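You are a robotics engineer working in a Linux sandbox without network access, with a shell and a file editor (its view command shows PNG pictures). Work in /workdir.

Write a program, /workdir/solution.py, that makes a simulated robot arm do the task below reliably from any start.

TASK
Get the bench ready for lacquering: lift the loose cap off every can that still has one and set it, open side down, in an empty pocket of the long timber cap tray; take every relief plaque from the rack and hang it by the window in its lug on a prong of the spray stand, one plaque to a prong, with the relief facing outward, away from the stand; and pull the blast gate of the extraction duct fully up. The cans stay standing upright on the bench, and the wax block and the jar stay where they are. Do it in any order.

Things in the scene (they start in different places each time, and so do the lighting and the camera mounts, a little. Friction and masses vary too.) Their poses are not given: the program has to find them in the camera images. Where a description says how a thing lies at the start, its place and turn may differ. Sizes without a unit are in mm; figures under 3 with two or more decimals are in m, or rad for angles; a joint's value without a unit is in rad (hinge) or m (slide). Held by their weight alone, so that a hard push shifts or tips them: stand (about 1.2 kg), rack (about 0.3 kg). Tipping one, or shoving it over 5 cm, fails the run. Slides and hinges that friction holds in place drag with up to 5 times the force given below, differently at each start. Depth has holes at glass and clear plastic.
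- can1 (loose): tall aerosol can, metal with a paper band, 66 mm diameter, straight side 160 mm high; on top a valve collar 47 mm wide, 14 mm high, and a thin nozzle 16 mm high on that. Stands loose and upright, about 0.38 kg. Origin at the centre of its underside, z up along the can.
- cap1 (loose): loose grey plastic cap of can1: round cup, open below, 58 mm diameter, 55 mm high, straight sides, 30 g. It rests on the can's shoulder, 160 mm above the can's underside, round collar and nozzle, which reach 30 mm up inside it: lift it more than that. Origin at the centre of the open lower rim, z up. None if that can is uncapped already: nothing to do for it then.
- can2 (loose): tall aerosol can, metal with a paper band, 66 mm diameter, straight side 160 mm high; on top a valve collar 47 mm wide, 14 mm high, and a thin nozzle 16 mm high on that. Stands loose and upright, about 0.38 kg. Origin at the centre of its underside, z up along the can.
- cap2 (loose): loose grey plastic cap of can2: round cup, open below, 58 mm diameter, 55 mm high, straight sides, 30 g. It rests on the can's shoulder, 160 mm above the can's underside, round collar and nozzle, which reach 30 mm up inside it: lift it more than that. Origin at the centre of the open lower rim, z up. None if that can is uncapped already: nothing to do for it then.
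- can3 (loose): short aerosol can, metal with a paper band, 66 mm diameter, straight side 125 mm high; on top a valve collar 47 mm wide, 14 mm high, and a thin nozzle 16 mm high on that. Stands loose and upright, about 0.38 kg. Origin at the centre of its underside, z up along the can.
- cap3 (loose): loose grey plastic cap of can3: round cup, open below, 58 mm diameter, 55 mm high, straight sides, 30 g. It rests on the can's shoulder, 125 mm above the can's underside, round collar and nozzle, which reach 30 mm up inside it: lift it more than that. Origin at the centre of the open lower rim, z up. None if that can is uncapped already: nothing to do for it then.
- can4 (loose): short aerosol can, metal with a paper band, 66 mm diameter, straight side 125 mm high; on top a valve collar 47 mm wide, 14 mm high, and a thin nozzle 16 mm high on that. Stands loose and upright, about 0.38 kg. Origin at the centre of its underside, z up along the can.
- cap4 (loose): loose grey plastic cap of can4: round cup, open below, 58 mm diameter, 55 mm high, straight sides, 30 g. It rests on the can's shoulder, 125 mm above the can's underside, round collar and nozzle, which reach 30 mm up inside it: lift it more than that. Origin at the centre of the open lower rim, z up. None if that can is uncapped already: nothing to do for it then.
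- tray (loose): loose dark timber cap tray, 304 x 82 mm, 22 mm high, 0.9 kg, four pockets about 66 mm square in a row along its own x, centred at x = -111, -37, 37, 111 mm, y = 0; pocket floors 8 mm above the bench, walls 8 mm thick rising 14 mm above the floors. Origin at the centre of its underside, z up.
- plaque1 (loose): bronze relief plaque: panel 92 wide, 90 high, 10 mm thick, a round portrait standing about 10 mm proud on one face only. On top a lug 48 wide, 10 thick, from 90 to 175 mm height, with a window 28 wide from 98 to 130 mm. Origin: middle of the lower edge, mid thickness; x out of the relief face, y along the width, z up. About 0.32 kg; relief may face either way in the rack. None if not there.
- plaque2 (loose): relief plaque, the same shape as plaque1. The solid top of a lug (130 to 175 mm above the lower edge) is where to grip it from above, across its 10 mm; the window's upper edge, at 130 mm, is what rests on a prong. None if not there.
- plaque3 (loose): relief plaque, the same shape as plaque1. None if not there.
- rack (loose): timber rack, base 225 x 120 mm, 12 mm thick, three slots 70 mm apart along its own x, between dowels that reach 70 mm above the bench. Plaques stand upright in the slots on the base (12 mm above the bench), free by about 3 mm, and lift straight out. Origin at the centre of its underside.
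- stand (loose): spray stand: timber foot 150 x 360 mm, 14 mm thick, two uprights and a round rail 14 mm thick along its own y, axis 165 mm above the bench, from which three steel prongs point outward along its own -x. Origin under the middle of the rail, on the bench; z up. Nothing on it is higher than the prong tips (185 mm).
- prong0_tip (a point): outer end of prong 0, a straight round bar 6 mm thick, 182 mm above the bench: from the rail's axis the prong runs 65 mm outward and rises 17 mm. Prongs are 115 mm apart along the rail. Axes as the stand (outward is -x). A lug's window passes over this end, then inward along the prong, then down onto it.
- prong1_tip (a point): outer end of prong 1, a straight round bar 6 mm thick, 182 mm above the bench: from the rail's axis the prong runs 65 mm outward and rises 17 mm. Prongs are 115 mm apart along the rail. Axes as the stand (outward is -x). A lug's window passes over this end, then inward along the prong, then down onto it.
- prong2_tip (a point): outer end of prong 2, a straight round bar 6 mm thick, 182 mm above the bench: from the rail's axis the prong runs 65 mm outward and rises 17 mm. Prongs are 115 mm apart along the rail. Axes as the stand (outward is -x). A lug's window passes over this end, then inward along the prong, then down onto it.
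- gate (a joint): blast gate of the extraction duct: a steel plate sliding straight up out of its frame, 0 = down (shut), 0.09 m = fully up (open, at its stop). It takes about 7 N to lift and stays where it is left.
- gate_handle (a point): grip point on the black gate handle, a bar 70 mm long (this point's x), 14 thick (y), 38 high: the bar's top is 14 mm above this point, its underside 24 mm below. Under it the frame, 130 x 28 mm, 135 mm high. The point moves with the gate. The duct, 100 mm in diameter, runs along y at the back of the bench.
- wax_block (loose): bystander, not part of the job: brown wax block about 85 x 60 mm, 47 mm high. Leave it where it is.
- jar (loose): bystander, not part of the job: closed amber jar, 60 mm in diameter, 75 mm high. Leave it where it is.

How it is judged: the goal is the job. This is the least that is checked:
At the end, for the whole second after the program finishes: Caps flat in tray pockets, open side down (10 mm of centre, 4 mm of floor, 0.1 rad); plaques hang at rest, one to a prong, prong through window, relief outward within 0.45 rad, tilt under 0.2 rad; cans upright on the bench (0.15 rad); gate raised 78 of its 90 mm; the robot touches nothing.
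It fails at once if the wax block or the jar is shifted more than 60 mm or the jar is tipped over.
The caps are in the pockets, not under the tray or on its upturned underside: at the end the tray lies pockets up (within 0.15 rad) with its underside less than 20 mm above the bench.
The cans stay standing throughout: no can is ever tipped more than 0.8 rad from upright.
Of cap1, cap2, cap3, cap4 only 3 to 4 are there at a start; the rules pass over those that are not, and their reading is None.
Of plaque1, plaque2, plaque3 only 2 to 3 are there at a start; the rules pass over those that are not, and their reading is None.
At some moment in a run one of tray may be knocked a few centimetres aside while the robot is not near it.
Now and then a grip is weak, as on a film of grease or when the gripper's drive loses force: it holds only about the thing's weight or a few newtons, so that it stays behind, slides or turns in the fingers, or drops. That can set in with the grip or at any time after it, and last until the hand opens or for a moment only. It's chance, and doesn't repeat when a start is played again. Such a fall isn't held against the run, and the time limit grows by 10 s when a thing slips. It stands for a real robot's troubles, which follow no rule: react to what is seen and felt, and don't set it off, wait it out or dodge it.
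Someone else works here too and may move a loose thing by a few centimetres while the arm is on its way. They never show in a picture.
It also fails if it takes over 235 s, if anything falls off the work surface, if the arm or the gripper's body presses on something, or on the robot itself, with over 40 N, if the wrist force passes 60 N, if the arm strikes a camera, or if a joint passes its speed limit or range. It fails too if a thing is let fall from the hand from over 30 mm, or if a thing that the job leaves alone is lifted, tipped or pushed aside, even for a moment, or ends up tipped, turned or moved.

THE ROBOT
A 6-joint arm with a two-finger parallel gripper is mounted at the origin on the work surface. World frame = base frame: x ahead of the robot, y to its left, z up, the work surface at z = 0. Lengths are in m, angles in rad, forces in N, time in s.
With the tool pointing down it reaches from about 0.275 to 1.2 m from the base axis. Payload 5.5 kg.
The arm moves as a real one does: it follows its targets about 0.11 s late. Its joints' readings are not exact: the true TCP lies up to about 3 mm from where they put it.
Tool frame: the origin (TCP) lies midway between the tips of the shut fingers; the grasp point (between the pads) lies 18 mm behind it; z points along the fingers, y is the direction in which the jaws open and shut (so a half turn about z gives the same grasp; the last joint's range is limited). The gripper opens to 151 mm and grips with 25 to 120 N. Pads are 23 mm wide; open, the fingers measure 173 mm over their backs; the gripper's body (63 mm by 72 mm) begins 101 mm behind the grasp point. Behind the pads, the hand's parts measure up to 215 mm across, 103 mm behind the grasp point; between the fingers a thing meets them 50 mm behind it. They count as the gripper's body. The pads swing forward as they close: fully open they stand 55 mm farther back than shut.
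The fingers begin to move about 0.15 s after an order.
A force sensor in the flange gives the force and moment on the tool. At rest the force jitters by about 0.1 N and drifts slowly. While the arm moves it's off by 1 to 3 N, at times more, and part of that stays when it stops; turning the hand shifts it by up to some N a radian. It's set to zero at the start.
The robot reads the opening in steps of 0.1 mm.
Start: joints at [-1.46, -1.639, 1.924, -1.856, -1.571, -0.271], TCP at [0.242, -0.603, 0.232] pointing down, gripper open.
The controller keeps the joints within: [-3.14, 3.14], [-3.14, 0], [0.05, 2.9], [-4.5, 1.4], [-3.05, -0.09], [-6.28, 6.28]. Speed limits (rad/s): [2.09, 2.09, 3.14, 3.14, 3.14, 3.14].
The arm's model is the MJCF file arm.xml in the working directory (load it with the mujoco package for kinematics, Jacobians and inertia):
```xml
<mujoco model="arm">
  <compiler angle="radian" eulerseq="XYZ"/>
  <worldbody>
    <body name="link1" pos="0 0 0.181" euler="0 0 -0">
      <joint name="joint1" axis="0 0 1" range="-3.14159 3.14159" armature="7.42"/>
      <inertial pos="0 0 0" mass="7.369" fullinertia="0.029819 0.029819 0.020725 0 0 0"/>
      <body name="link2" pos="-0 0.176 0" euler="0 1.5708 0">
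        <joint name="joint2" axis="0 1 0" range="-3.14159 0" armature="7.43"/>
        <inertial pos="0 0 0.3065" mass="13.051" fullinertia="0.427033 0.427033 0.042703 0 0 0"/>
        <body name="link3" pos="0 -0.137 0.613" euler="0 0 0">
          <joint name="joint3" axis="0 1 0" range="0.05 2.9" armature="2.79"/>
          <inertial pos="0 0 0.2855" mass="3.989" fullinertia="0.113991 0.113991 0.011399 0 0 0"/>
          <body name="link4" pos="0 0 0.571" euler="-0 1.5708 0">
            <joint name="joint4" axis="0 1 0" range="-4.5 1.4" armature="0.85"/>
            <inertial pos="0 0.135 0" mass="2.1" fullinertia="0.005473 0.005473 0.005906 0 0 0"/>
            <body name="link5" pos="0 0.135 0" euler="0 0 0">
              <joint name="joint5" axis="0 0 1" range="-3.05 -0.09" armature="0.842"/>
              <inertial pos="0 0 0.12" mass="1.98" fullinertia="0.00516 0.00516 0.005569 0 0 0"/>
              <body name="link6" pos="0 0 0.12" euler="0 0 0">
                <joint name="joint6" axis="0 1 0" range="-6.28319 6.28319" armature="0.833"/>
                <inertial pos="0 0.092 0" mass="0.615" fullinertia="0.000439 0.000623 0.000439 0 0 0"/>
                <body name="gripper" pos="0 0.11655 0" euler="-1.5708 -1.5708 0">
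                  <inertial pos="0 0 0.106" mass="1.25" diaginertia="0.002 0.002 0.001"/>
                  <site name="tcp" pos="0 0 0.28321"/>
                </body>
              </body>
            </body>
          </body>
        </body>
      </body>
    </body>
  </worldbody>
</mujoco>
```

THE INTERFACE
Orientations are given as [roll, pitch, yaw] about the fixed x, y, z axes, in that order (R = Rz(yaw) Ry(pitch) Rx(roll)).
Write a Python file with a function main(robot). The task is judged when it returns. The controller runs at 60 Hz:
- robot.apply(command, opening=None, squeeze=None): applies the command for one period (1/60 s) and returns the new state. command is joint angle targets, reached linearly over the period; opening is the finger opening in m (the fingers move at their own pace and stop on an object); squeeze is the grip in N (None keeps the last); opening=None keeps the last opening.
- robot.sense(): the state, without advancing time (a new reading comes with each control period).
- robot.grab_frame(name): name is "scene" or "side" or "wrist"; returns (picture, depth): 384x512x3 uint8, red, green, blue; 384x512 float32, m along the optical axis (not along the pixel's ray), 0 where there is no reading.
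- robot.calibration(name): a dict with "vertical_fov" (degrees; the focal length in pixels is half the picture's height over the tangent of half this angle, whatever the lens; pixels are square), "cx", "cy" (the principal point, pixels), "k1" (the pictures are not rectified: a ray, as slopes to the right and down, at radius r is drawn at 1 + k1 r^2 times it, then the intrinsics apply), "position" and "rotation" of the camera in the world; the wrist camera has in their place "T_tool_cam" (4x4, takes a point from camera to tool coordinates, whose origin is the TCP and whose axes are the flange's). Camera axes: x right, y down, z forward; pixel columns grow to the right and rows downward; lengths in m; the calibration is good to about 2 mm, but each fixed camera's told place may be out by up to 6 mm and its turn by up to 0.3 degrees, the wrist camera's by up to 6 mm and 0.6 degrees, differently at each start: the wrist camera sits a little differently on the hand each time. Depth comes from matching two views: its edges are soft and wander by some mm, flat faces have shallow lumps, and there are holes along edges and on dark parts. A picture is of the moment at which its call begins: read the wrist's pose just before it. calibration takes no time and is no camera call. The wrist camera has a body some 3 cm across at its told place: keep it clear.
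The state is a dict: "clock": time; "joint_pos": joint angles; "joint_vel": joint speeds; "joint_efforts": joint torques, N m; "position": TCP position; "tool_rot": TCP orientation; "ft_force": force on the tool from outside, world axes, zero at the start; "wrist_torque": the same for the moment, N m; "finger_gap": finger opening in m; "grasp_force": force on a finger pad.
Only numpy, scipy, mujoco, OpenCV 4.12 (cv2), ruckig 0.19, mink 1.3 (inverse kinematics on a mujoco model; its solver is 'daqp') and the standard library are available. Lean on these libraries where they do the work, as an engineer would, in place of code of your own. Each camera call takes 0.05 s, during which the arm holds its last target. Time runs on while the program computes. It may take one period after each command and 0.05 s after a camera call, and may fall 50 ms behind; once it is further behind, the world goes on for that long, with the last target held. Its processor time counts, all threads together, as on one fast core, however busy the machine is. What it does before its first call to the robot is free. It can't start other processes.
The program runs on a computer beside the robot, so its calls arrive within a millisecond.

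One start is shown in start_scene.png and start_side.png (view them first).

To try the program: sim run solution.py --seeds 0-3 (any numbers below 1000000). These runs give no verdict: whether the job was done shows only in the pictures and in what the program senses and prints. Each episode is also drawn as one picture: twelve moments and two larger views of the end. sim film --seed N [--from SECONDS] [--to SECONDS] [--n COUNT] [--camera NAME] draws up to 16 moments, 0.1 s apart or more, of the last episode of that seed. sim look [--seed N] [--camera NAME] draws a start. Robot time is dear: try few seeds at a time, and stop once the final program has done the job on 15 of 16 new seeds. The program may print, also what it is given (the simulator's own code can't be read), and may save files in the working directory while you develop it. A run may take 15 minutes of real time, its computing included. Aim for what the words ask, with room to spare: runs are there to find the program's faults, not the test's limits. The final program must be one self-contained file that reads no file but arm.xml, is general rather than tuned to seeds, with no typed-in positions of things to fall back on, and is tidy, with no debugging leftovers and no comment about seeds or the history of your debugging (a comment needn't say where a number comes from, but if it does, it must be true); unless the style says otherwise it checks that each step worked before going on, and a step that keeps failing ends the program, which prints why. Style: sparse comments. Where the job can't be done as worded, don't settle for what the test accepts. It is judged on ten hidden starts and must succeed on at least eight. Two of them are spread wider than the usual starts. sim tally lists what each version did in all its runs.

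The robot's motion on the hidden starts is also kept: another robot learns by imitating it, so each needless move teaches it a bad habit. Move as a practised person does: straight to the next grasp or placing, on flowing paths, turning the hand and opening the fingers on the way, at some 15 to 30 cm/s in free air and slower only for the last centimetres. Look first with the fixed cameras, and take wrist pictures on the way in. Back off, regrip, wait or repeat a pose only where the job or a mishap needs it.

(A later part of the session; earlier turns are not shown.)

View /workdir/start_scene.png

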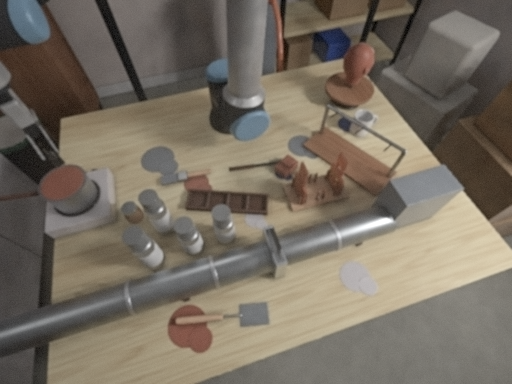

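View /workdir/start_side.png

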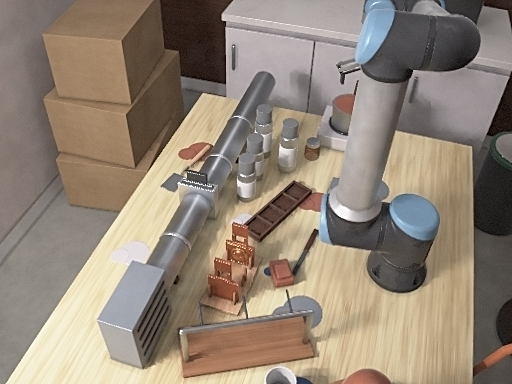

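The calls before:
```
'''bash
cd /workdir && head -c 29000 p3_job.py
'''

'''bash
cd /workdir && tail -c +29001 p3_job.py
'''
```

```text
# ---------------------------------------------------------------- the job

CAP_OPEN, CAP_FREE, CAP_DEPTH, CAP_SQUEEZE = 0.080, 0.068, 0.036, 30
LUG_OPEN, LUG_DEPTH, LUG_SQUEEZE = 0.036, 0.033, 45
HANG_OUT = 0.020        # from the rail's axis to the middle of a plaque as it is let go
MAX_LEAN = 1.0          # of the hand from vertical
TRIES = 5


def crowding(room):
    return 40 * (0.012 - room) + 10 * (room < 0)


class Bench:
    """What is known of the things on the bench."""

    def __init__(self, scene, side):
        self.first_heights = [view.image(view.z - 1) + 1 for view in (scene, side)]
        scene, side = in_reach(scene), in_reach(side)
        self.duct_x = find_duct(scene)
        thin = slender(scene)
        self.handle, self.handle_top = find_handle(thin, self.duct_x)
        front, flank = self.in_front(scene), self.in_front(side)
        self.cans = find_cans(front)
        lugs = find_lugs(self.in_front(thin))
        if len(self.cans) < 4 or len(lugs) < 2:
            raise Failure(f"the cameras show only {len(self.cans)} cans and {len(lugs)} plaques")
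        self.stand = find_stand(front + flank)
        self.tray = find_tray([front, flank], self.stand)
        row = max((a - b for a in lugs for b in lugs), key=np.linalg.norm)
        self.rack = find_rack(self.off_foot(front), lugs, np.arctan2(row[1], row[0]))
        self.plaques = [Plaque(np.r_[xy, self.rack[2]]) for xy in lugs]
        self.filled, self.hung = set(), set()

        solid = scene.part(~scene.steep & (scene.z > 0.03) & (dist(scene.points, (0, 0)) > 0.3))
        self.clutter = cv2.medianBlur(cv2.dilate(Grid.tops(solid.points), Grid.disc(0.004)), 3)
        for can in self.cans:
            Grid.draw(self.clutter, can.xy, can.xy, 0.052, 0)
        Grid.draw(self.clutter, *to_world(self.rack, [[-0.07, 0], [0.07, 0]]), 0.06, 0)
        Grid.draw(self.clutter, *to_world(self.stand, [[-0.03, -0.14], [-0.03, 0.14]]), 0.06, 0)
        flat = cv2.morphologyEx(Grid.tops(scene.points[scene.z < 0.007] + [0, 0, 1]), cv2.MORPH_CLOSE, Grid.disc(0.008))
        edge = cv2.convexHull(cv2.findNonZero(flat))
        inland = cv2.erode(cv2.fillConvexPoly(np.zeros(Grid.SHAPE, np.uint8), edge, 1), np.ones((45, 45), np.uint8))
        self.bare = (inland > 0) & (cover(flat > 0, 0.04) > 0.8) & (cover(Grid.tops(scene.points) > 0.01, 0.04) < 0.02)
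        self.litter = 0.02 * (cover(Grid.tops(scene.points[scene.z < 0.03]) > 0.009, 0.012) > 0.15)
        DBG('survey', self.cans, self.stand, self.tray, self.rack, self.plaques, self.handle, self.handle_top)

    def in_front(self, view):
        return view.part((view.points[:, 0] > 0.12) & (view.points[:, 0] < self.duct_x - 0.06))

    def off_foot(self, view):
        return view.part((np.abs(to_local(self.stand, view.points) + [0.03, 0]) > [0.082, 0.187]).any(1))

    def pocket(self, k):
        return to_world(self.tray, [POCKETS[k], 0])

    def obstacles(self, without=None, seen=0):
        def line(frame, a, b, radius, top):
            lines.append((*to_world(frame, [a, b]), radius, top))

        lines = [((self.duct_x, -0.9), (self.duct_x, 0.9), 0.05, 0.125)]
        line(self.handle, (-0.055, 0), (0.055, 0), 0.014, 0.135)
        line(self.handle, (-0.03, 0), (0.03, 0), 0.008, self.handle_top)
        line(self.stand, (0, -0.17), (0, 0.17), 0.008, RAIL_Z + 0.008)
        for y in (-0.028, 0, 0.028):
            line(self.tray, (-0.14, y), (0.14, y), 0.013, TRAY_H)
        for k in self.filled:
            line(self.tray, (POCKETS[k], 0), (POCKETS[k], 0), CAP_R, POCKET_FLOOR + CAP_H)
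        for k, y in enumerate(PRONGS):
            line(self.stand, (0, y), (0.003 - PRONG_LEN, y), 0.003, 0.185)
            if k in self.hung:
                line(self.stand, (-0.022, y - 0.035), (-0.022, y + 0.035), 0.014, 0.135)
                line(self.stand, (-0.016, y - 0.02), (-0.016, y + 0.02), 0.009, 0.222)
        for x, y, _ in box(np.add.outer(SLOTS, [-0.012, 0.012]), [-0.038, 0.038], [0]):
            line(self.rack, (x, y), (x, y), 0.005, 0.07)
        for plaque in self.plaques:
            line(plaque.pose, (0, -0.036), (0, 0.036), 0.012, RACK_BASE + 0.09)
            if plaque is not without:
                line(plaque.pose, (0, -0.02), (0, 0.02), 0.006, LUG_TOP)
        for can in self.cans:
            lines.append((can.xy, can.xy, CAN_R, can.top - (CAP_H if can.capped else 0.014)))
            if can is not without:
                lines.append((can.xy, can.xy, *((CAP_R, can.top) if can.capped else (0.024, can.top + 0.016))))
        tops = np.zeros(Grid.SHAPE, np.float32)
        for entry in sorted(lines, key=lambda entry: entry[3]):
            Grid.draw(tops, *entry)
        return Heights(np.maximum(np.maximum(tops, self.clutter), seen))

    def strays(self, view, solid):
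        """Points of the solid's colour that neither a known thing nor its smeared edge accounts for."""
        known = self.obstacles().grown[2][Grid.index(view.points)]
        if solid is CAP:
            free = (view.z > 0.027) & (view.saturation() < 0.15)
        else:
            on_foot = (np.abs(to_local(self.stand, view.points) + [0.03, 0]) < [0.085, 0.19]).all(1)
            on_rack = (np.abs(to_local(self.rack, view.points)) < [0.122, 0.068]).all(1)
            floor = np.maximum(0.013 * (on_foot | on_rack), self.litter[Grid.index(view.points)] * ~on_foot * ~on_rack)
            free = (view.z > floor + 0.006) & (view.redness() > 0.17) & ~view.steep
        for can in self.cans:
            known = np.maximum(known, (can.top + 0.016) * (dist(view.points, can.xy) < 0.047))
        accounted = (view.z > 0.03) & (view.z < known + 0.006)
        smeared = cv2.dilate(view.image(accounted), np.ones((9, 9), np.uint8)).ravel()[view.pixel] > 0
        free &= (view.z > known + 0.006) & (view.z < 0.26) & ~(smeared & view.steep)
        return view.part(free & (dist(view.points, (0, 0)) > np.where(view.z > 0.09, 0.3, 0.2)))

    def newcomers(self, views, solid):
        """Strays low on the bench that the fixed cameras did not show at the start."""
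        strays = [self.strays(in_reach(view), solid) for view in views]
        scene, side = (view.part((view.z < 0.1) & (view.z > before.ravel()[view.pixel] + 0.012))
                       for view, before in zip(strays, self.first_heights))
        return scene + side

    def update_can(self, view, can):
        seen = measure_can(view, can)
        DBG('can', can, seen)
        if seen is None or any(dist(seen.xy, other.xy) < 0.05 for other in self.cans if other is not can):
            return False
        can.xy, can.top, can.capped = seen.xy, seen.top, seen.capped
        return True

    def refind_cans(self, scene):
        for seen in find_cans(self.in_front(in_reach(scene))):
            can = min(self.cans, key=lambda can: dist(can.xy, seen.xy))
            if dist(can.xy, seen.xy) < 0.1:
                can.xy, can.top = seen.xy, seen.top

    def update_tray(self, view):
        seen = measure_tray(view, self.tray)
        self.tray = self.tray if seen is None else seen
        return seen is not None

    def update_stand(self, view):
        seen = measure_stand(view, self.stand)
        self.stand = self.stand if seen is None else seen
        return seen is not None

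    def update_plaques(self, view):
        """Take over the plaques this view shows, and return those."""
        seen = measure_plaques(view, self.rack)
        DBG('plaques', seen)
        if not seen:
            return seen
        hidden, fresh = list(self.plaques), 0
        for new in seen:
            old = next((old for old in hidden if dist(old.pose, new.pose) < 0.025), None)
            if old:
                new.relief += old.relief * np.sign(np.cos(old.pose[2] - new.pose[2]))
                hidden.remove(old)
            fresh += old is None
        if fresh and hidden:
            sight = Sight(view, np.r_[self.rack[:2], LUG_TOP])
            moved = [old for old in hidden if sight.beyond(np.r_[old.pose[:2], LUG_TOP - 0.005][None])[0] > 0.02]
            hidden = [old for old in hidden if old not in moved[:fresh]]
        self.plaques = (seen + hidden)[:len(PRONGS) - len(self.hung)]
        turn = np.array([wrap(plaque.pose[2] - self.rack[2], np.pi) for plaque in seen])
        shift = to_local(self.rack, [plaque.pose[:2] for plaque in seen])
        shift[:, 0] = wrap(shift[:, 0], SLOTS[2])
        if (in_slot := np.abs(turn) < 0.25).any():
            self.rack = np.r_[to_world(self.rack, shift[in_slot].mean(0)), self.rack[2] + turn[in_slot].mean()]
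        return seen

    def next_plaque(self):
        return max(self.plaques, key=lambda plaque: to_local(self.stand, plaque.pose)[0])


class Job:
    def __init__(self, robot):
        self.arm = Arm(robot)
        self.wrist, self.scene, self.side = (Camera(robot, name) for name in ("wrist", "scene", "side"))
        for attempt in range(TRIES):
            try:
                self.bench = Bench(self.scene.look(), self.side.look())
                self.wrist.calibrate_on_hand()
                return
            except Failure:
                if attempt == TRIES - 1:
                    raise

    def look(self):
        view = self.wrist.look()
        self.arm.tick()
        return view

    def travel(self, target, gap=None, hold=None, rise=0.0, blend=0.008, heights=None):
        """Rise straight by so much, cross over the obstacles and come down to the target."""
        arm, start = self.arm, self.arm.goal.copy()
        points = np.r_[hand_points(hold.gap), hold.points()] if hold else hand_points(max(gap, min(arm.opening, CAP_OPEN)))
        for attempt in range(TRIES):
            up, across, down = (heights or self.bench.obstacles()).plan(start, target, points, rise)
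            DBG('travel', start, target, up.step[2], down.step[2], across.clock, down.clock)
            arm.add(up)
            if arm.wait(-across.clock, arm.weak if hold and rise else None):
                break
            self.regrip(start, hold.gap)
        else:
            raise Failure("the grip keeps giving way")
        down.clock, across.clock = down.clock - across.clock, 0.0
        if not hold:
            arm.opening = gap
        arm.add(across)
        arm.add(down)
        arm.run(blend)

    def regrip(self, pose, width):
        """The grip gave way before the thing was clear of its place: let it back down and take it again."""
        arm = self.arm
        DBG('!! regrip')
        arm.held_gap = None
        arm.brake()
        if arm.goal[2] > pose[2] + 0.015:
            arm.opening = max(arm.state["finger_gap"] - 0.005, 0) if arm.state["grasp_force"] > 0 else width + 0.02
            arm.move(raised(pose, 0.012), 0.04, 0, arm.contact(5))
        arm.release(width + 0.02)
        if not (arm.move(pose, 0.04, 0, arm.contact(5)) and arm.grip(width, arm.squeeze)):
            raise Slipped

    # ------------------------------------------------------------ caps

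    def over_pocket(self, hold, k, yaw, height):
        return self.arm.pose_for(hold, rot([0, 0, yaw]), np.r_[self.bench.pocket(k), POCKET_FLOOR + CAP_H + height])

    def pocket_options(self, heights, hold, xy):
        """Rows of cost, pocket and cap yaw, for a cap that comes from xy."""
        bench, options = self.bench, []
        yaws = bench.tray[2] + np.arange(24) * np.pi / 12
        for k in set(range(len(POCKETS))) - bench.filled:
            pose = self.over_pocket(hold, k, 0, 0)
            poses = np.tile(pose, (len(yaws), 1))
            poses[:, :2] = [to_world(np.r_[bench.pocket(k), yaw], pose[:2] - bench.pocket(k)) for yaw in yaws]
            poses[:, 3] += yaws
            tray_in_view = -np.cos(poses[:, 3] - bench.tray[2]) * POCKETS[k]
            cost = crowding(heights.clearance(poses, hand_points(CAP_FREE))) - 0.3 * tray_in_view
            options.append(np.c_[cost + 0.6 * dist(xy, bench.pocket(k)), np.full(len(yaws), k), yaws, poses[:, 3]])
        return np.vstack(options)

    def choose_pocket(self, heights, hold):
        arm = self.arm
        options = self.pocket_options(heights, hold, arm.goal)
        options[:, 0] += 0.1 * np.abs([arm.nearest_yaw(yaw) - arm.goal[3] for yaw in options[:, 3]])
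        for cost, k, yaw, _ in options[options[:, 0].argsort()]:
            if cost < 5 and (hold.regular or arm.can_reach(self.over_pocket(hold, int(k), yaw, 0), heights)):
                DBG('pocket', k, yaw, cost)
                return int(k), yaw
        return None, None

    def take_cap(self, can):
        """The hold on the can's cap; None if there is none or the grasp missed."""
        arm, bench = self.arm, self.bench
        hold = Hold(CAP, DOWN, np.array([0, 0, -CAP_DEPTH]), 2 * CAP_R)
        for _ in range(TRIES):
            heights, aim = bench.obstacles(without=can), can.xy
            yaws = arm.goal[3] + np.arange(-8, 9) * np.pi / 16
            yaws = yaws[np.abs(yaws) < 4.9]
            room = heights.clearance([upright(aim, can.top - CAP_DEPTH, yaw) for yaw in yaws], hand_points(CAP_OPEN))
            onward = self.pocket_options(heights, hold, aim)
            onward = (onward[:, 0] + 0.1 * np.abs(wrap(onward[:, 3] - yaws[:, None]))).min(1)
            yaw = yaws[(crowding(room) + 0.06 * np.abs(yaws - arm.goal[3]) + onward).argmin()]
            self.travel(upright(aim, can.top + 0.04, yaw), CAP_OPEN)
            view = self.look()
            if not bench.update_can(view, can):
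                bench.refind_cans(self.scene.look())
            elif not can.capped:
                return None
            elif dist(aim, can.xy) < 0.018:
                break
        else:
            raise Failure("cannot get a clear view of a can")
        arm.push(upright(can.xy, arm.goal[2], yaw))
        if not (arm.move(upright(can.xy, can.top - CAP_DEPTH, yaw), 0.13, 0.001, arm.contact(6))
                and arm.grip(hold.gap, CAP_SQUEEZE)):
            return None
        for other in bench.cans:
            if other is not can and dist(other.xy, can.xy) < 0.2:
                bench.update_can(view, other)
        bench.update_tray(view)
        can.top, can.capped = can.top - CAP_H + 0.014, False
        return hold

    def set_cap(self, hold):
        """True if the cap ends up seated in a pocket."""
        arm, bench, rise = self.arm, self.bench, 0.056
        heights = bench.obstacles()
        for attempt in range(TRIES):
            k, yaw = self.choose_pocket(heights, hold)
            if k is None:
                raise Failure("no free pocket has room for the hand")
            aim = bench.pocket(k)
            self.travel(self.over_pocket(hold, k, yaw, 0.085), None, hold, rise, 0.012, heights)
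            rise = 0.0
            view = self.look()
            check_hold(view, hold)
            arm.tick()
            if not bench.update_tray(view):
                DBG('!! tray unseen')
                bench.tray = find_tray([bench.in_front(in_reach(c.look())) for c in (self.scene, self.side)], bench.stand)
                bench.tray[2] += np.pi * (dist(aim, bench.pocket(k)) > dist(aim, bench.pocket(3 - k)))
                continue
            final = self.over_pocket(hold, k, yaw, 0.0025)
            arm.push(raised(final, 0.085))
            arm.tick()
            beside = view.near(final, 0.13, 0.03, 0.23)
            beside = beside.points[~beside.steep & (dist(beside.points, view.hand[0] + view.hand[1] @ hold.place) > 0.04)]
            heights = bench.obstacles(seen=cv2.medianBlur(Grid.tops(beside), 3))
            room = heights.clearance(final, hand_points(CAP_FREE))[0]
            DBG('room' if room > .006 else '!! room', room)
            if room < (0.006 if attempt == 0 else 0):
                continue
            arm.run(0.015)
            arm.move(raised(final, 0.022), 0.15, 0.008)
            if arm.move(final, 0.04, 0, arm.contact(4)) or arm.state["position"][2] < final[2] + 0.006:
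                break
            DBG('!! blocked', arm.state['position'])
            rise = 0.03
        else:
            raise Failure("cannot get a cap into a pocket")
        arm.wait(0.05)
        arm.release(CAP_FREE)
        if not cap_seated(self.look(), bench.pocket(k)):
            return False
        bench.filled.add(k)
        return True

    def recover_cap(self, can):
        """Find a cap that got away. The hold on it, or None if it sits on its can or in a pocket."""
        bench = self.bench
        for _ in range(TRIES + 2):
            view, turn, place = self.find_fallen(CAP)
            level = turn[2, 2] > 0.99
            if level and dist(place, can.xy) < 0.012 and abs(place[2] - can.top + 0.014 - CAP_H) < 0.006:
                can.top, can.capped = place[2], True
                return None
            for k in set(range(len(POCKETS))) - bench.filled:
                if level and dist(place, bench.pocket(k)) < 0.009 and cap_seated(view, bench.pocket(k)):
                    bench.filled.add(k)
                    return None
            hold = self.pick_fallen(view, turn, place, CAP, cap_grasps(turn))
            if hold is None:
                continue
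            if slant(hold) < MAX_LEAN and self.choose_pocket(bench.obstacles(), hold)[0] is not None:
                return hold
            self.set_aside(hold)
        raise Failure("cannot pick up a fallen cap")

    def set_aside(self, hold):
        """Set the cap on a bare patch as nearly upright as the hold allows, with room to take it again."""
        arm, heights = self.arm, self.bench.obstacles()
        endwise = abs(hold.turn[1, 2]) > 0.7
        swing = 0 if endwise else np.arctan2(hold.turn[0, 2], -hold.turn[2, 2])
        pitch = next(p for p in wrap(np.array([0, 1, -1, 2]) * np.pi / 2 - swing) if abs(p) < MAX_LEAN)
        middle = hold.place - hold.turn[:, 2] * CAP_H / 2
        spots = Grid.place(np.argwhere(self.bench.bare[::5, ::5]) * 5)
        spots = spots[(dist(spots, (0, 0)) > 0.33) & (spots[:, 0] > 0.15)]
        points = hand_points(CAP_OPEN + 0.01)
        for spot in spots[dist(spots, arm.goal).argsort()]:
            if heights.highest(spot, 0.035) > 0:
                continue
            for yaw in sorted(arm.goal[3] + np.arange(-4, 5) * np.pi / 8, key=lambda yaw: abs(yaw - arm.goal[3])):
                poses = np.array([[*spot, CAP_R + 0.004, arm.nearest_yaw(yaw + turn), lean, 0] for turn, lean in
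                                  ((0, pitch), (endwise * np.pi / 2, 0.8), (endwise * np.pi / 2, -0.8))])
                poses[:, :3] -= tool_frame(poses) @ middle
                if (heights.clearance(poses + [0, 0, 0.006, 0, 0, 0], points).min() > 0.006
                        and all(arm.can_reach(pose, heights) for pose in poses)):
                    end = raised(poses[0], 0.001 - placed(poses[0], hold.points())[0, :, 2].min())
                    DBG('!! set aside', end, swing)
                    self.travel(raised(end, 0.02), None, hold, 0.03)
                    arm.move(end, 0.025, 0, arm.contact(4))
                    arm.release(hold.gap + 0.016)
                    return
        raise Failure("there is no room to turn a fallen cap over")

    def do_caps(self):
        mishaps = 0
        while capped := [can for can in self.bench.cans if can.capped]:
            can, loose = max(capped, key=lambda can: dist(can.xy, self.bench.rack)), False
            while can.capped or loose:
                try:
                    hold = self.recover_cap(can) if loose else self.take_cap(can)
                    loose = hold is not None and not self.set_cap(hold)
                except Slipped:
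                    DBG('!! slipped', self.arm.state['position'])
                    self.arm.brake()
                    loose = True
                if (mishaps := mishaps + (can.capped or loose)) > 2 * TRIES:
                    raise Failure("the caps keep getting away")

    # ------------------------------------------------------------ plaques

    def take_plaque(self):
        """The hold on the plaque nearest to the stand; None if the grasp missed."""
        arm, bench = self.arm, self.bench
        for attempt in range(TRIES):
            plaque = bench.next_plaque()
            yaw = arm.nearest_yaw(plaque.pose[2] + np.pi / 2, np.pi)
            across = heading(yaw - np.pi / 2)
            if attempt == 0:
                side = np.sign((arm.goal[:2] - plaque.pose[:2]) @ across) or 1
            aside = 0.0 if abs(plaque.relief) > 0.7 else 0.06 * side * (-1) ** attempt - self.wrist.place[1]
            spot = plaque.pose[:2] + aside * across - 0.02 * heading(yaw)
            self.travel(upright(spot, LUG_TOP + 0.055 + 0.015 * attempt, yaw), LUG_OPEN, blend=0.006)
            view = self.look()
            seen = bench.update_plaques(view)
            plaque = bench.next_plaque()
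            if plaque in seen and abs(plaque.relief) > 0.4:
                break
            DBG('!! look again')
        else:
            raise Failure("cannot make out a plaque in the rack")
        yaw = arm.nearest_yaw(plaque.pose[2] + np.pi / 2, np.pi)
        arm.move(upright(plaque.pose, LUG_TOP + 0.025, yaw), blend=0.015)
        if not (arm.move(upright(plaque.pose, LUG_TOP - LUG_DEPTH, yaw), 0.12, 0.001, arm.contact(6))
                and arm.grip(0.010, LUG_SQUEEZE)):
            return None
        bench.plaques.remove(plaque)
        facing = np.sign(plaque.relief * np.sin(plaque.pose[2] - yaw)) * np.pi / 2
        return Hold(PLAQUE, DOWN @ rot([0, 0, facing]), np.array([0, 0, -LUG_DEPTH]), 0.010)

    def at_prong(self, hold, k, out, above):
        """Hand pose with the plaque so far out from the rail and its window's top so far above prong k."""
        stand = self.bench.stand
        z = RAIL_Z + PRONG_RISE * min((out + 0.005) / PRONG_LEN, 1) + 0.003 + above + PLAQUE_H - WINDOW_TOP
        return self.arm.pose_for(hold, rot([0, 0, stand[2] + np.pi]), np.r_[to_world(stand, [-out, PRONGS[k]]), z])

    def choose_prong(self, heights, hold):
        """The free prong to use and how far from the rail to come down before it; None if there is no room."""
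        def cost(option):
            k, out = option
            poses = [self.at_prong(hold, k, out, 0.022), self.at_prong(hold, k, 0.08, 0.012)]
            if not hold.regular:
                poses.append(self.at_prong(hold, k, HANG_OUT, 0.012))
                if (slant(hold) > 1.45 or heights.clearance(poses, hand_points(hold.gap + 0.02)).min() < 0
                        or not all(self.arm.can_reach(pose, heights) for pose in poses[::2])):
                    return np.inf
            return crowding(heights.clearance(poses[0], hold.points())[0]) + dist(poses[0], self.arm.goal) - 2 * out

        free = set(range(len(PRONGS))) - self.bench.hung
        least, best = min((cost((k, out)), (k, out)) for k in free for out in (0.11, 0.097, 0.085))
        DBG('prong', best, least)
        return best if least < 5 else None

    def hang_plaque(self, hold):
        """True if the plaque ends up on a prong."""
        arm, bench, rise = self.arm, self.bench, 0.085
        for attempt in range(TRIES):
            heights = bench.obstacles()
            if not (choice := self.choose_prong(heights, hold)):
                raise Failure("no free prong has room for the plaque")
            k, out = choice
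            self.travel(self.at_prong(hold, k, out, 0.025 + 0.015 * attempt), None, hold, rise, 0.008, heights)
            rise = 0.0
            view = self.look()
            check_hold(view, hold)
            arm.tick()
            if not bench.update_stand(view):
                DBG('!! stand unseen')
                continue
            arm.move(self.at_prong(hold, k, 0.08, 0.012), 0.12, 0.012 if hold.regular else 0)
            if arm.move(self.at_prong(hold, k, HANG_OUT + 0.004, 0.011), 0.08, 0.005, arm.contact(5, 4)):
                break
            DBG('!! blocked', arm.state['position'])
            arm.move(self.at_prong(hold, k, 0.085, 0.012), 0.1)
        else:
            raise Failure("cannot thread a plaque onto a prong")
        touch = arm.contact(3)
        if arm.move(self.at_prong(hold, k, HANG_OUT, 0.005), 0.04, 0.002, touch):
            arm.move(self.at_prong(hold, k, HANG_OUT, -0.008), 0.014, 0, touch)
        DBG('landed', arm.state['position'] - self.at_prong(hold, k, HANG_OUT, 0)[:3])
        arm.release(hold.gap + 0.026)
        lug = self.look().near(to_world(bench.stand, [-HANG_OUT, PRONGS[k]]), 0.025, 0.2, 0.235)
        DBG('lug', len(lug))
        if len(lug) < 100:
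            return False
        bench.hung.add(k)
        return True

    def recover_plaque(self):
        """Find a plaque that got away. The hold on it, or None if it stands in the rack or hangs on a prong."""
        bench = self.bench
        for _ in range(TRIES):
            if not (found := self.find_fallen(PLAQUE)):
                return None
            view, turn, place = found
            out, along = to_local(bench.stand, place)
            if turn[2, 2] > 0.97 and place[2] > 0.205 and -PRONG_LEN < out < 0 and abs(along) < 0.135:
                bench.hung.add(int(np.abs(along - np.array(PRONGS)).argmin()))
                return None
            if hold := self.pick_fallen(view, turn, place, PLAQUE, plaque_grasps()):
                return hold
        raise Failure("cannot pick up a fallen plaque")

    def do_plaques(self):
        mishaps, loose = 0, False
        while self.bench.plaques or loose:
            hung = len(self.bench.hung)
            try:
                hold = self.recover_plaque() if loose else self.take_plaque()
                loose = hold is not None and not self.hang_plaque(hold)
            except Slipped:
                DBG('!! slipped', self.arm.state['position'])
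                self.arm.brake()
                loose = True
            if (mishaps := mishaps + (len(self.bench.hung) == hung)) > 2 * TRIES:
                raise Failure("the plaques keep getting away")

    # ------------------------------------------------------------ fallen things

    def find_fallen(self, solid):
        """Look the thing up from above: the view and its turn and place. None if it is back in the rack."""
        arm, bench = self.arm, self.bench
        spot, yaw, tried, racked = arm.goal[:2], arm.goal[3], [], len(bench.plaques)
        eye, side_views = spot, []
        for _ in range(2 * TRIES):
            above = eye - 0.06 * heading(yaw)
            above *= max(1, 0.32 / dist(above, (0, 0)))
            self.travel(upright(above, 0.28, yaw), 0.03, rise=np.clip(0.25 - arm.goal[2], 0, 0.05), blend=0)
            view = self.look()
            bench.update_tray(view)
            if solid is CAP:
                for can in bench.cans:
                    bench.update_can(view, can)
            else:
                bench.update_stand(view)
                bench.update_plaques(view)
                if len(bench.plaques) > racked:
                    return None
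            points = nearest_patch(bench.strays(view, solid), 250, spot, solid, tried)
            if not len(points):
                points = nearest_patch(bench.newcomers([self.scene.look(), self.side.look()], solid), 20, spot, solid, tried)
                if len(points) and dist(points.mean(0), eye) > 0.05:
                    eye = spot = points.mean(0)[:2]
                else:
                    eye, yaw = spot, arm.nearest_yaw(yaw + 2 * np.pi / 3)
                DBG('!! fixed', spot, len(points))
                continue
            if dist(points.mean(0), spot) > 0.06:
                eye, spot, side_views = points.mean(0)[:2], points.mean(0)[:2], []
                DBG('!! spot', spot, len(points))
                continue
            if solid is CAP:
                hollow = view.near(np.percentile(points, [2, 98], axis=0).mean(0), 0.02, 0.009, points[:, 2].min())
                score, turn, place = CAP.fit(view, np.r_[points, hollow.points[~hollow.steep]])
                turn, place, sure = sort_cap_ends(view, turn, place)
                way = 0.13 * turn[:2, 2] if abs(turn[2, 2]) < 0.5 else 0.08 * heading(yaw + np.pi / 2)
            else:
                score, turn, place = PLAQUE.fit(view, points)
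                sure = abs((view.eye - place) @ turn[:, 0]) > 0.1
                way = 0.19 * np.linalg.eigh(np.cov(points[:, :2].T))[1][:, 0]
            DBG('!! found', score, sure, turn[:, 2], turn[:, 0], place)
            if score > (0.45 if solid is CAP else 0.6) and (sure or side_views):
                return view, turn, place
            spot = points.mean(0)[:2]
            if not side_views:
                heights = bench.obstacles()
                side_views = sorted([way, -way], key=lambda way: heights.highest(spot + 0.4 * way, 0.015)
                                    + 0.1 * dist(spot + way, arm.goal)) + [0 * way]
                tried.append(spot)
            eye = spot + side_views.pop(0)
            yaw = arm.nearest_yaw(np.arctan2(way[1], way[0]) + np.pi / 2,
```

```text
 np.pi)
        raise Failure("cannot find the thing that was dropped")

    def pick_fallen(self, view, turn, place, solid, grasps):
        """Take the thing by the roomiest grasp; None if that missed."""
        arm, bench = self.arm, self.bench
        around = view.near(place, 0.35, 0.004, 0.26)
        around = around.part(~around.steep)
        others = solid.tree.query((around.points - place) @ turn, distance_upper_bound=0.006)[0] > 1
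        heights = bench.obstacles(seen=cv2.medianBlur(Grid.tops(around.points[others]), 3))
        options = []
        for hold, penalty in grasps:
            pose = arm.pose_for(hold, turn, place)
            lean = np.arccos(-tool_frame(pose)[2, 2])
            if lean < MAX_LEAN:
                path = [pose - np.r_[back * tool_frame(pose)[:, 2], 0, 0, 0] for back in (0, 0.015, 0.03, 0.05)]
                room = min(heights.clearance(path, hand_points(gap)).min() for gap in (hold.gap, hold.gap + 0.016))
                options.append((crowding(room) + penalty + 0.2 * lean + 0.03 * abs(pose[3] - arm.goal[3]), hold, pose))
        options.sort(key=lambda option: option[0])
        cost, hold, pose = next((option for option in options if option[0] < 5 and arm.can_reach(option[2], heights)
                                 and (solid is CAP or self.choose_prong(heights, option[1]))), (None, None, None))
        DBG('!! grasp', cost, pose, hold and hold.gap, len(options), sum(o[0] < 5 for o in options))
        if hold is None:
            raise Failure("a fallen thing lies where the hand cannot get at it")
        axis = np.r_[tool_frame(pose)[:, 2], 0, 0, 0]
        body = bench.obstacles(seen=Grid.tops(around.points))
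        self.travel(pose - 0.05 * axis, hold.gap + 0.016, blend=0, heights=body)
        view = self.look()
        close = view.part(~view.steep & (view.z > 0.004)).points
        close = close[solid.tree.query((close - place) @ turn, distance_upper_bound=0.006)[0] < 1]
        if len(close) > 300:
            score, *again = solid.fit(view, close, [(turn, place)])
            moved = again[1] + again[0] @ solid.middle - place - turn @ solid.middle
            DBG('!! again', score, moved)
            pose[:2] += moved[:2] * (score > 0.45)
            if solid is CAP and sort_cap_ends(view, *again)[0][:, 2] @ turn[:, 2] < 0:
                return None
        touch = arm.contact(4, 5)
        if not (arm.move(pose - 0.012 * axis, 0.04, 0.001, touch) and arm.move(pose, 0.008, 0, touch)):
            DBG('!! touched', arm.state['position'] - pose[:3])
            arm.move(raised(arm.goal, 0.0035), 0.03)
            if leg_length(arm.goal - pose) > 0.01:
                arm.move(arm.goal - 0.03 * axis, 0.1)
                return None
            hold.place = hold.place + (pose[:3] - arm.goal[:3]) @ tool_frame(pose)
        squeeze = CAP_SQUEEZE if solid is CAP else 100 if hold.gap > 0.02 else 60
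        return hold if arm.grip(hold.gap, squeeze) else None

    # ------------------------------------------------------------ gate

    def pull_gate(self):
        """Pull to the stop, giving way sideways."""
        arm, base = self.arm, self.arm.force(6)
        if not arm.grip(0.014, 70):
            return

        def strained(limit):
            pull = arm.force(3) - base
            arm.goal[:2] += np.clip(pull[:2], -15, 15) * 0.0004 * DT
            return -pull[2] > limit or np.linalg.norm(pull) > 46

        rise = max(HANDLE_UP - self.bench.handle_top - 0.004, 0)
        if arm.move(raised(arm.goal, rise), 0.09, 0.001, lambda: strained(44)):
            drag = max(base[2] - arm.force(10)[2], 7) if rise > 0.01 else 37
            r = arm.move(raised(arm.goal, 0.012), 0.008, 0, lambda: strained(drag + 5))
            DBG('gate', r, drag, arm.state['position'])

    def do_gate(self):
        arm, bench = self.arm, self.bench
        self.travel(upright(bench.handle, bench.handle_top + 0.05, arm.nearest_yaw(bench.handle[2], np.pi)), 0.04)
        for _ in range(TRIES + 1):
            bench.handle, bench.handle_top = measure_handle(self.look(), bench.handle)
            DBG('handle', bench.handle, bench.handle_top)
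            if bench.handle_top > HANDLE_UP - 0.004:
                arm.move(upright(arm.goal, max(arm.goal[2], bench.handle_top + 0.03), arm.goal[3]))
                return
            yaw = arm.nearest_yaw(bench.handle[2], np.pi)
            arm.push(upright(bench.handle, arm.goal[2], yaw))
            try:
                if arm.move(upright(bench.handle, bench.handle_top - 0.03, yaw), 0.13, 0.001, arm.contact(6)):
                    self.pull_gate()
            except Slipped:
                DBG('!! slipped', self.arm.state['position'])
                arm.brake()
            arm.release(0.04)
        raise Failure("cannot pull the gate up")


def nearest_patch(view, least, spot, solid, tried):
    """The points of a connected patch in plan view that could be the solid, and is large and near the spot."""
    cells = Grid.index(view.points)
    mask = np.zeros(Grid.SHAPE, np.uint8)
    mask[cells] = 1
    labels = cv2.connectedComponents(cv2.dilate(mask, Grid.disc(0.008 if solid is CAP else 0.016)))[1][cells]
    patches = [view.points[labels == label].astype(float) for label in np.flatnonzero(np.bincount(labels) >= least)]
    patches = [patch for patch in patches if sum(dist(patch.mean(0), place) < 0.04 for place in tried) < 2
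               and np.ptp(patch[:, :2], axis=0).max() < (0.11 if solid is CAP else 0.3)
               and dist(patch.mean(0), spot) < (0.6 if solid is CAP else 0.25)]
    return max(patches, key=lambda patch: np.sqrt(len(patch)) / (0.05 + dist(patch.mean(0), spot)), default=[])


def slant(hold):
    """How far the hand leans when the held thing is upright."""
    return np.arccos(np.clip(-hold.turn[2, 2], -1, 1))


def grasp(solid, jaws, approach, point, gap):
    """The hold with the pads' middle at a point of the solid, all given in its frame."""
    turn = np.array([np.cross(jaws, approach), jaws, approach])
    return Hold(solid, turn, [0, 0, -0.018 - pad_setback(gap)] - turn @ point, gap, False)


def cap_grasps(turn):
    """Holds and their penalties; those that bring the cap nearer to upright cost least."""
    tilt, lean = np.arccos(np.clip(turn[2, 2], -1, 1)), np.arctan2(turn[2, 1], turn[2, 0])
    lying = np.sin(tilt) > 0.4
    for around in lean + (np.add.outer([0, np.pi], [0, -0.25, 0.25]).ravel() if lying else np.arange(24) * np.pi / 12):
        side = np.r_[heading(around), 0]
        for angle in ([0] if tilt < 0.4 else np.arange(-20, 21) * np.pi / 20):
            approach = -np.cos(angle) * np.array([0, 0, 1]) - np.sin(angle) * side
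            point = [0, 0, -0.016 if abs(angle) < MAX_LEAN else -0.04 if abs(angle) > 2 else -CAP_H / 2]
            hold = grasp(CAP, np.cross([0, 0, 1], side), approach, point, 2 * CAP_R)
            hold.regular = angle == 0
            quarters = max(np.ceil((abs(angle) - MAX_LEAN) / (np.pi / 2)), 0)
            yield hold, 0.8 * quarters + 0.3 * max(abs(angle) - quarters * np.pi / 2, 0) ** 2
        for sign in (1, -1):    # by the wall, or from end to end, it comes out of a tight spot
            if tilt > 2.7:
                yield grasp(CAP, sign * side, [0, 0, 1], 0.0265 * side - [0, 0, 0.05], 0.006), 2.0
            elif lying:
                yield grasp(CAP, [0, 0, sign], -side, 0.014 * side - [0, 0, CAP_H / 2], CAP_H), 2.0


def plaque_grasps():
    """Holds on the lug, across its thickness or across its width, and their penalties."""
    for angle in np.arange(-1.35, 1.36, 0.15):
        for sign in (1, -1):
            for back in np.arange(0, 0.019, 0.002):
                for jaws, side, gap in (([1, 0, 0], [0, 1, 0], 0.010), ([0, 1, 0], [1, 0, 0], 0.048)):
                    approach = np.sin(angle) * np.array(side) - [0, 0, np.cos(angle)]
                    point = [0, 0, -0.016] - back * approach
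                    yield grasp(PLAQUE, sign * np.array(jaws), approach, point, gap), 0.2 * angle ** 2 + 40 * back


def main(robot):
    try:
        job = Job(robot)
        job.do_caps()
        job.do_plaques()
        job.do_gate()
        print(f"Done: {len(job.bench.filled)} caps in the tray, {len(job.bench.hung)} plaques hung, gate up.")
    except Failure as failure:
        print("Stopped:", failure)
```

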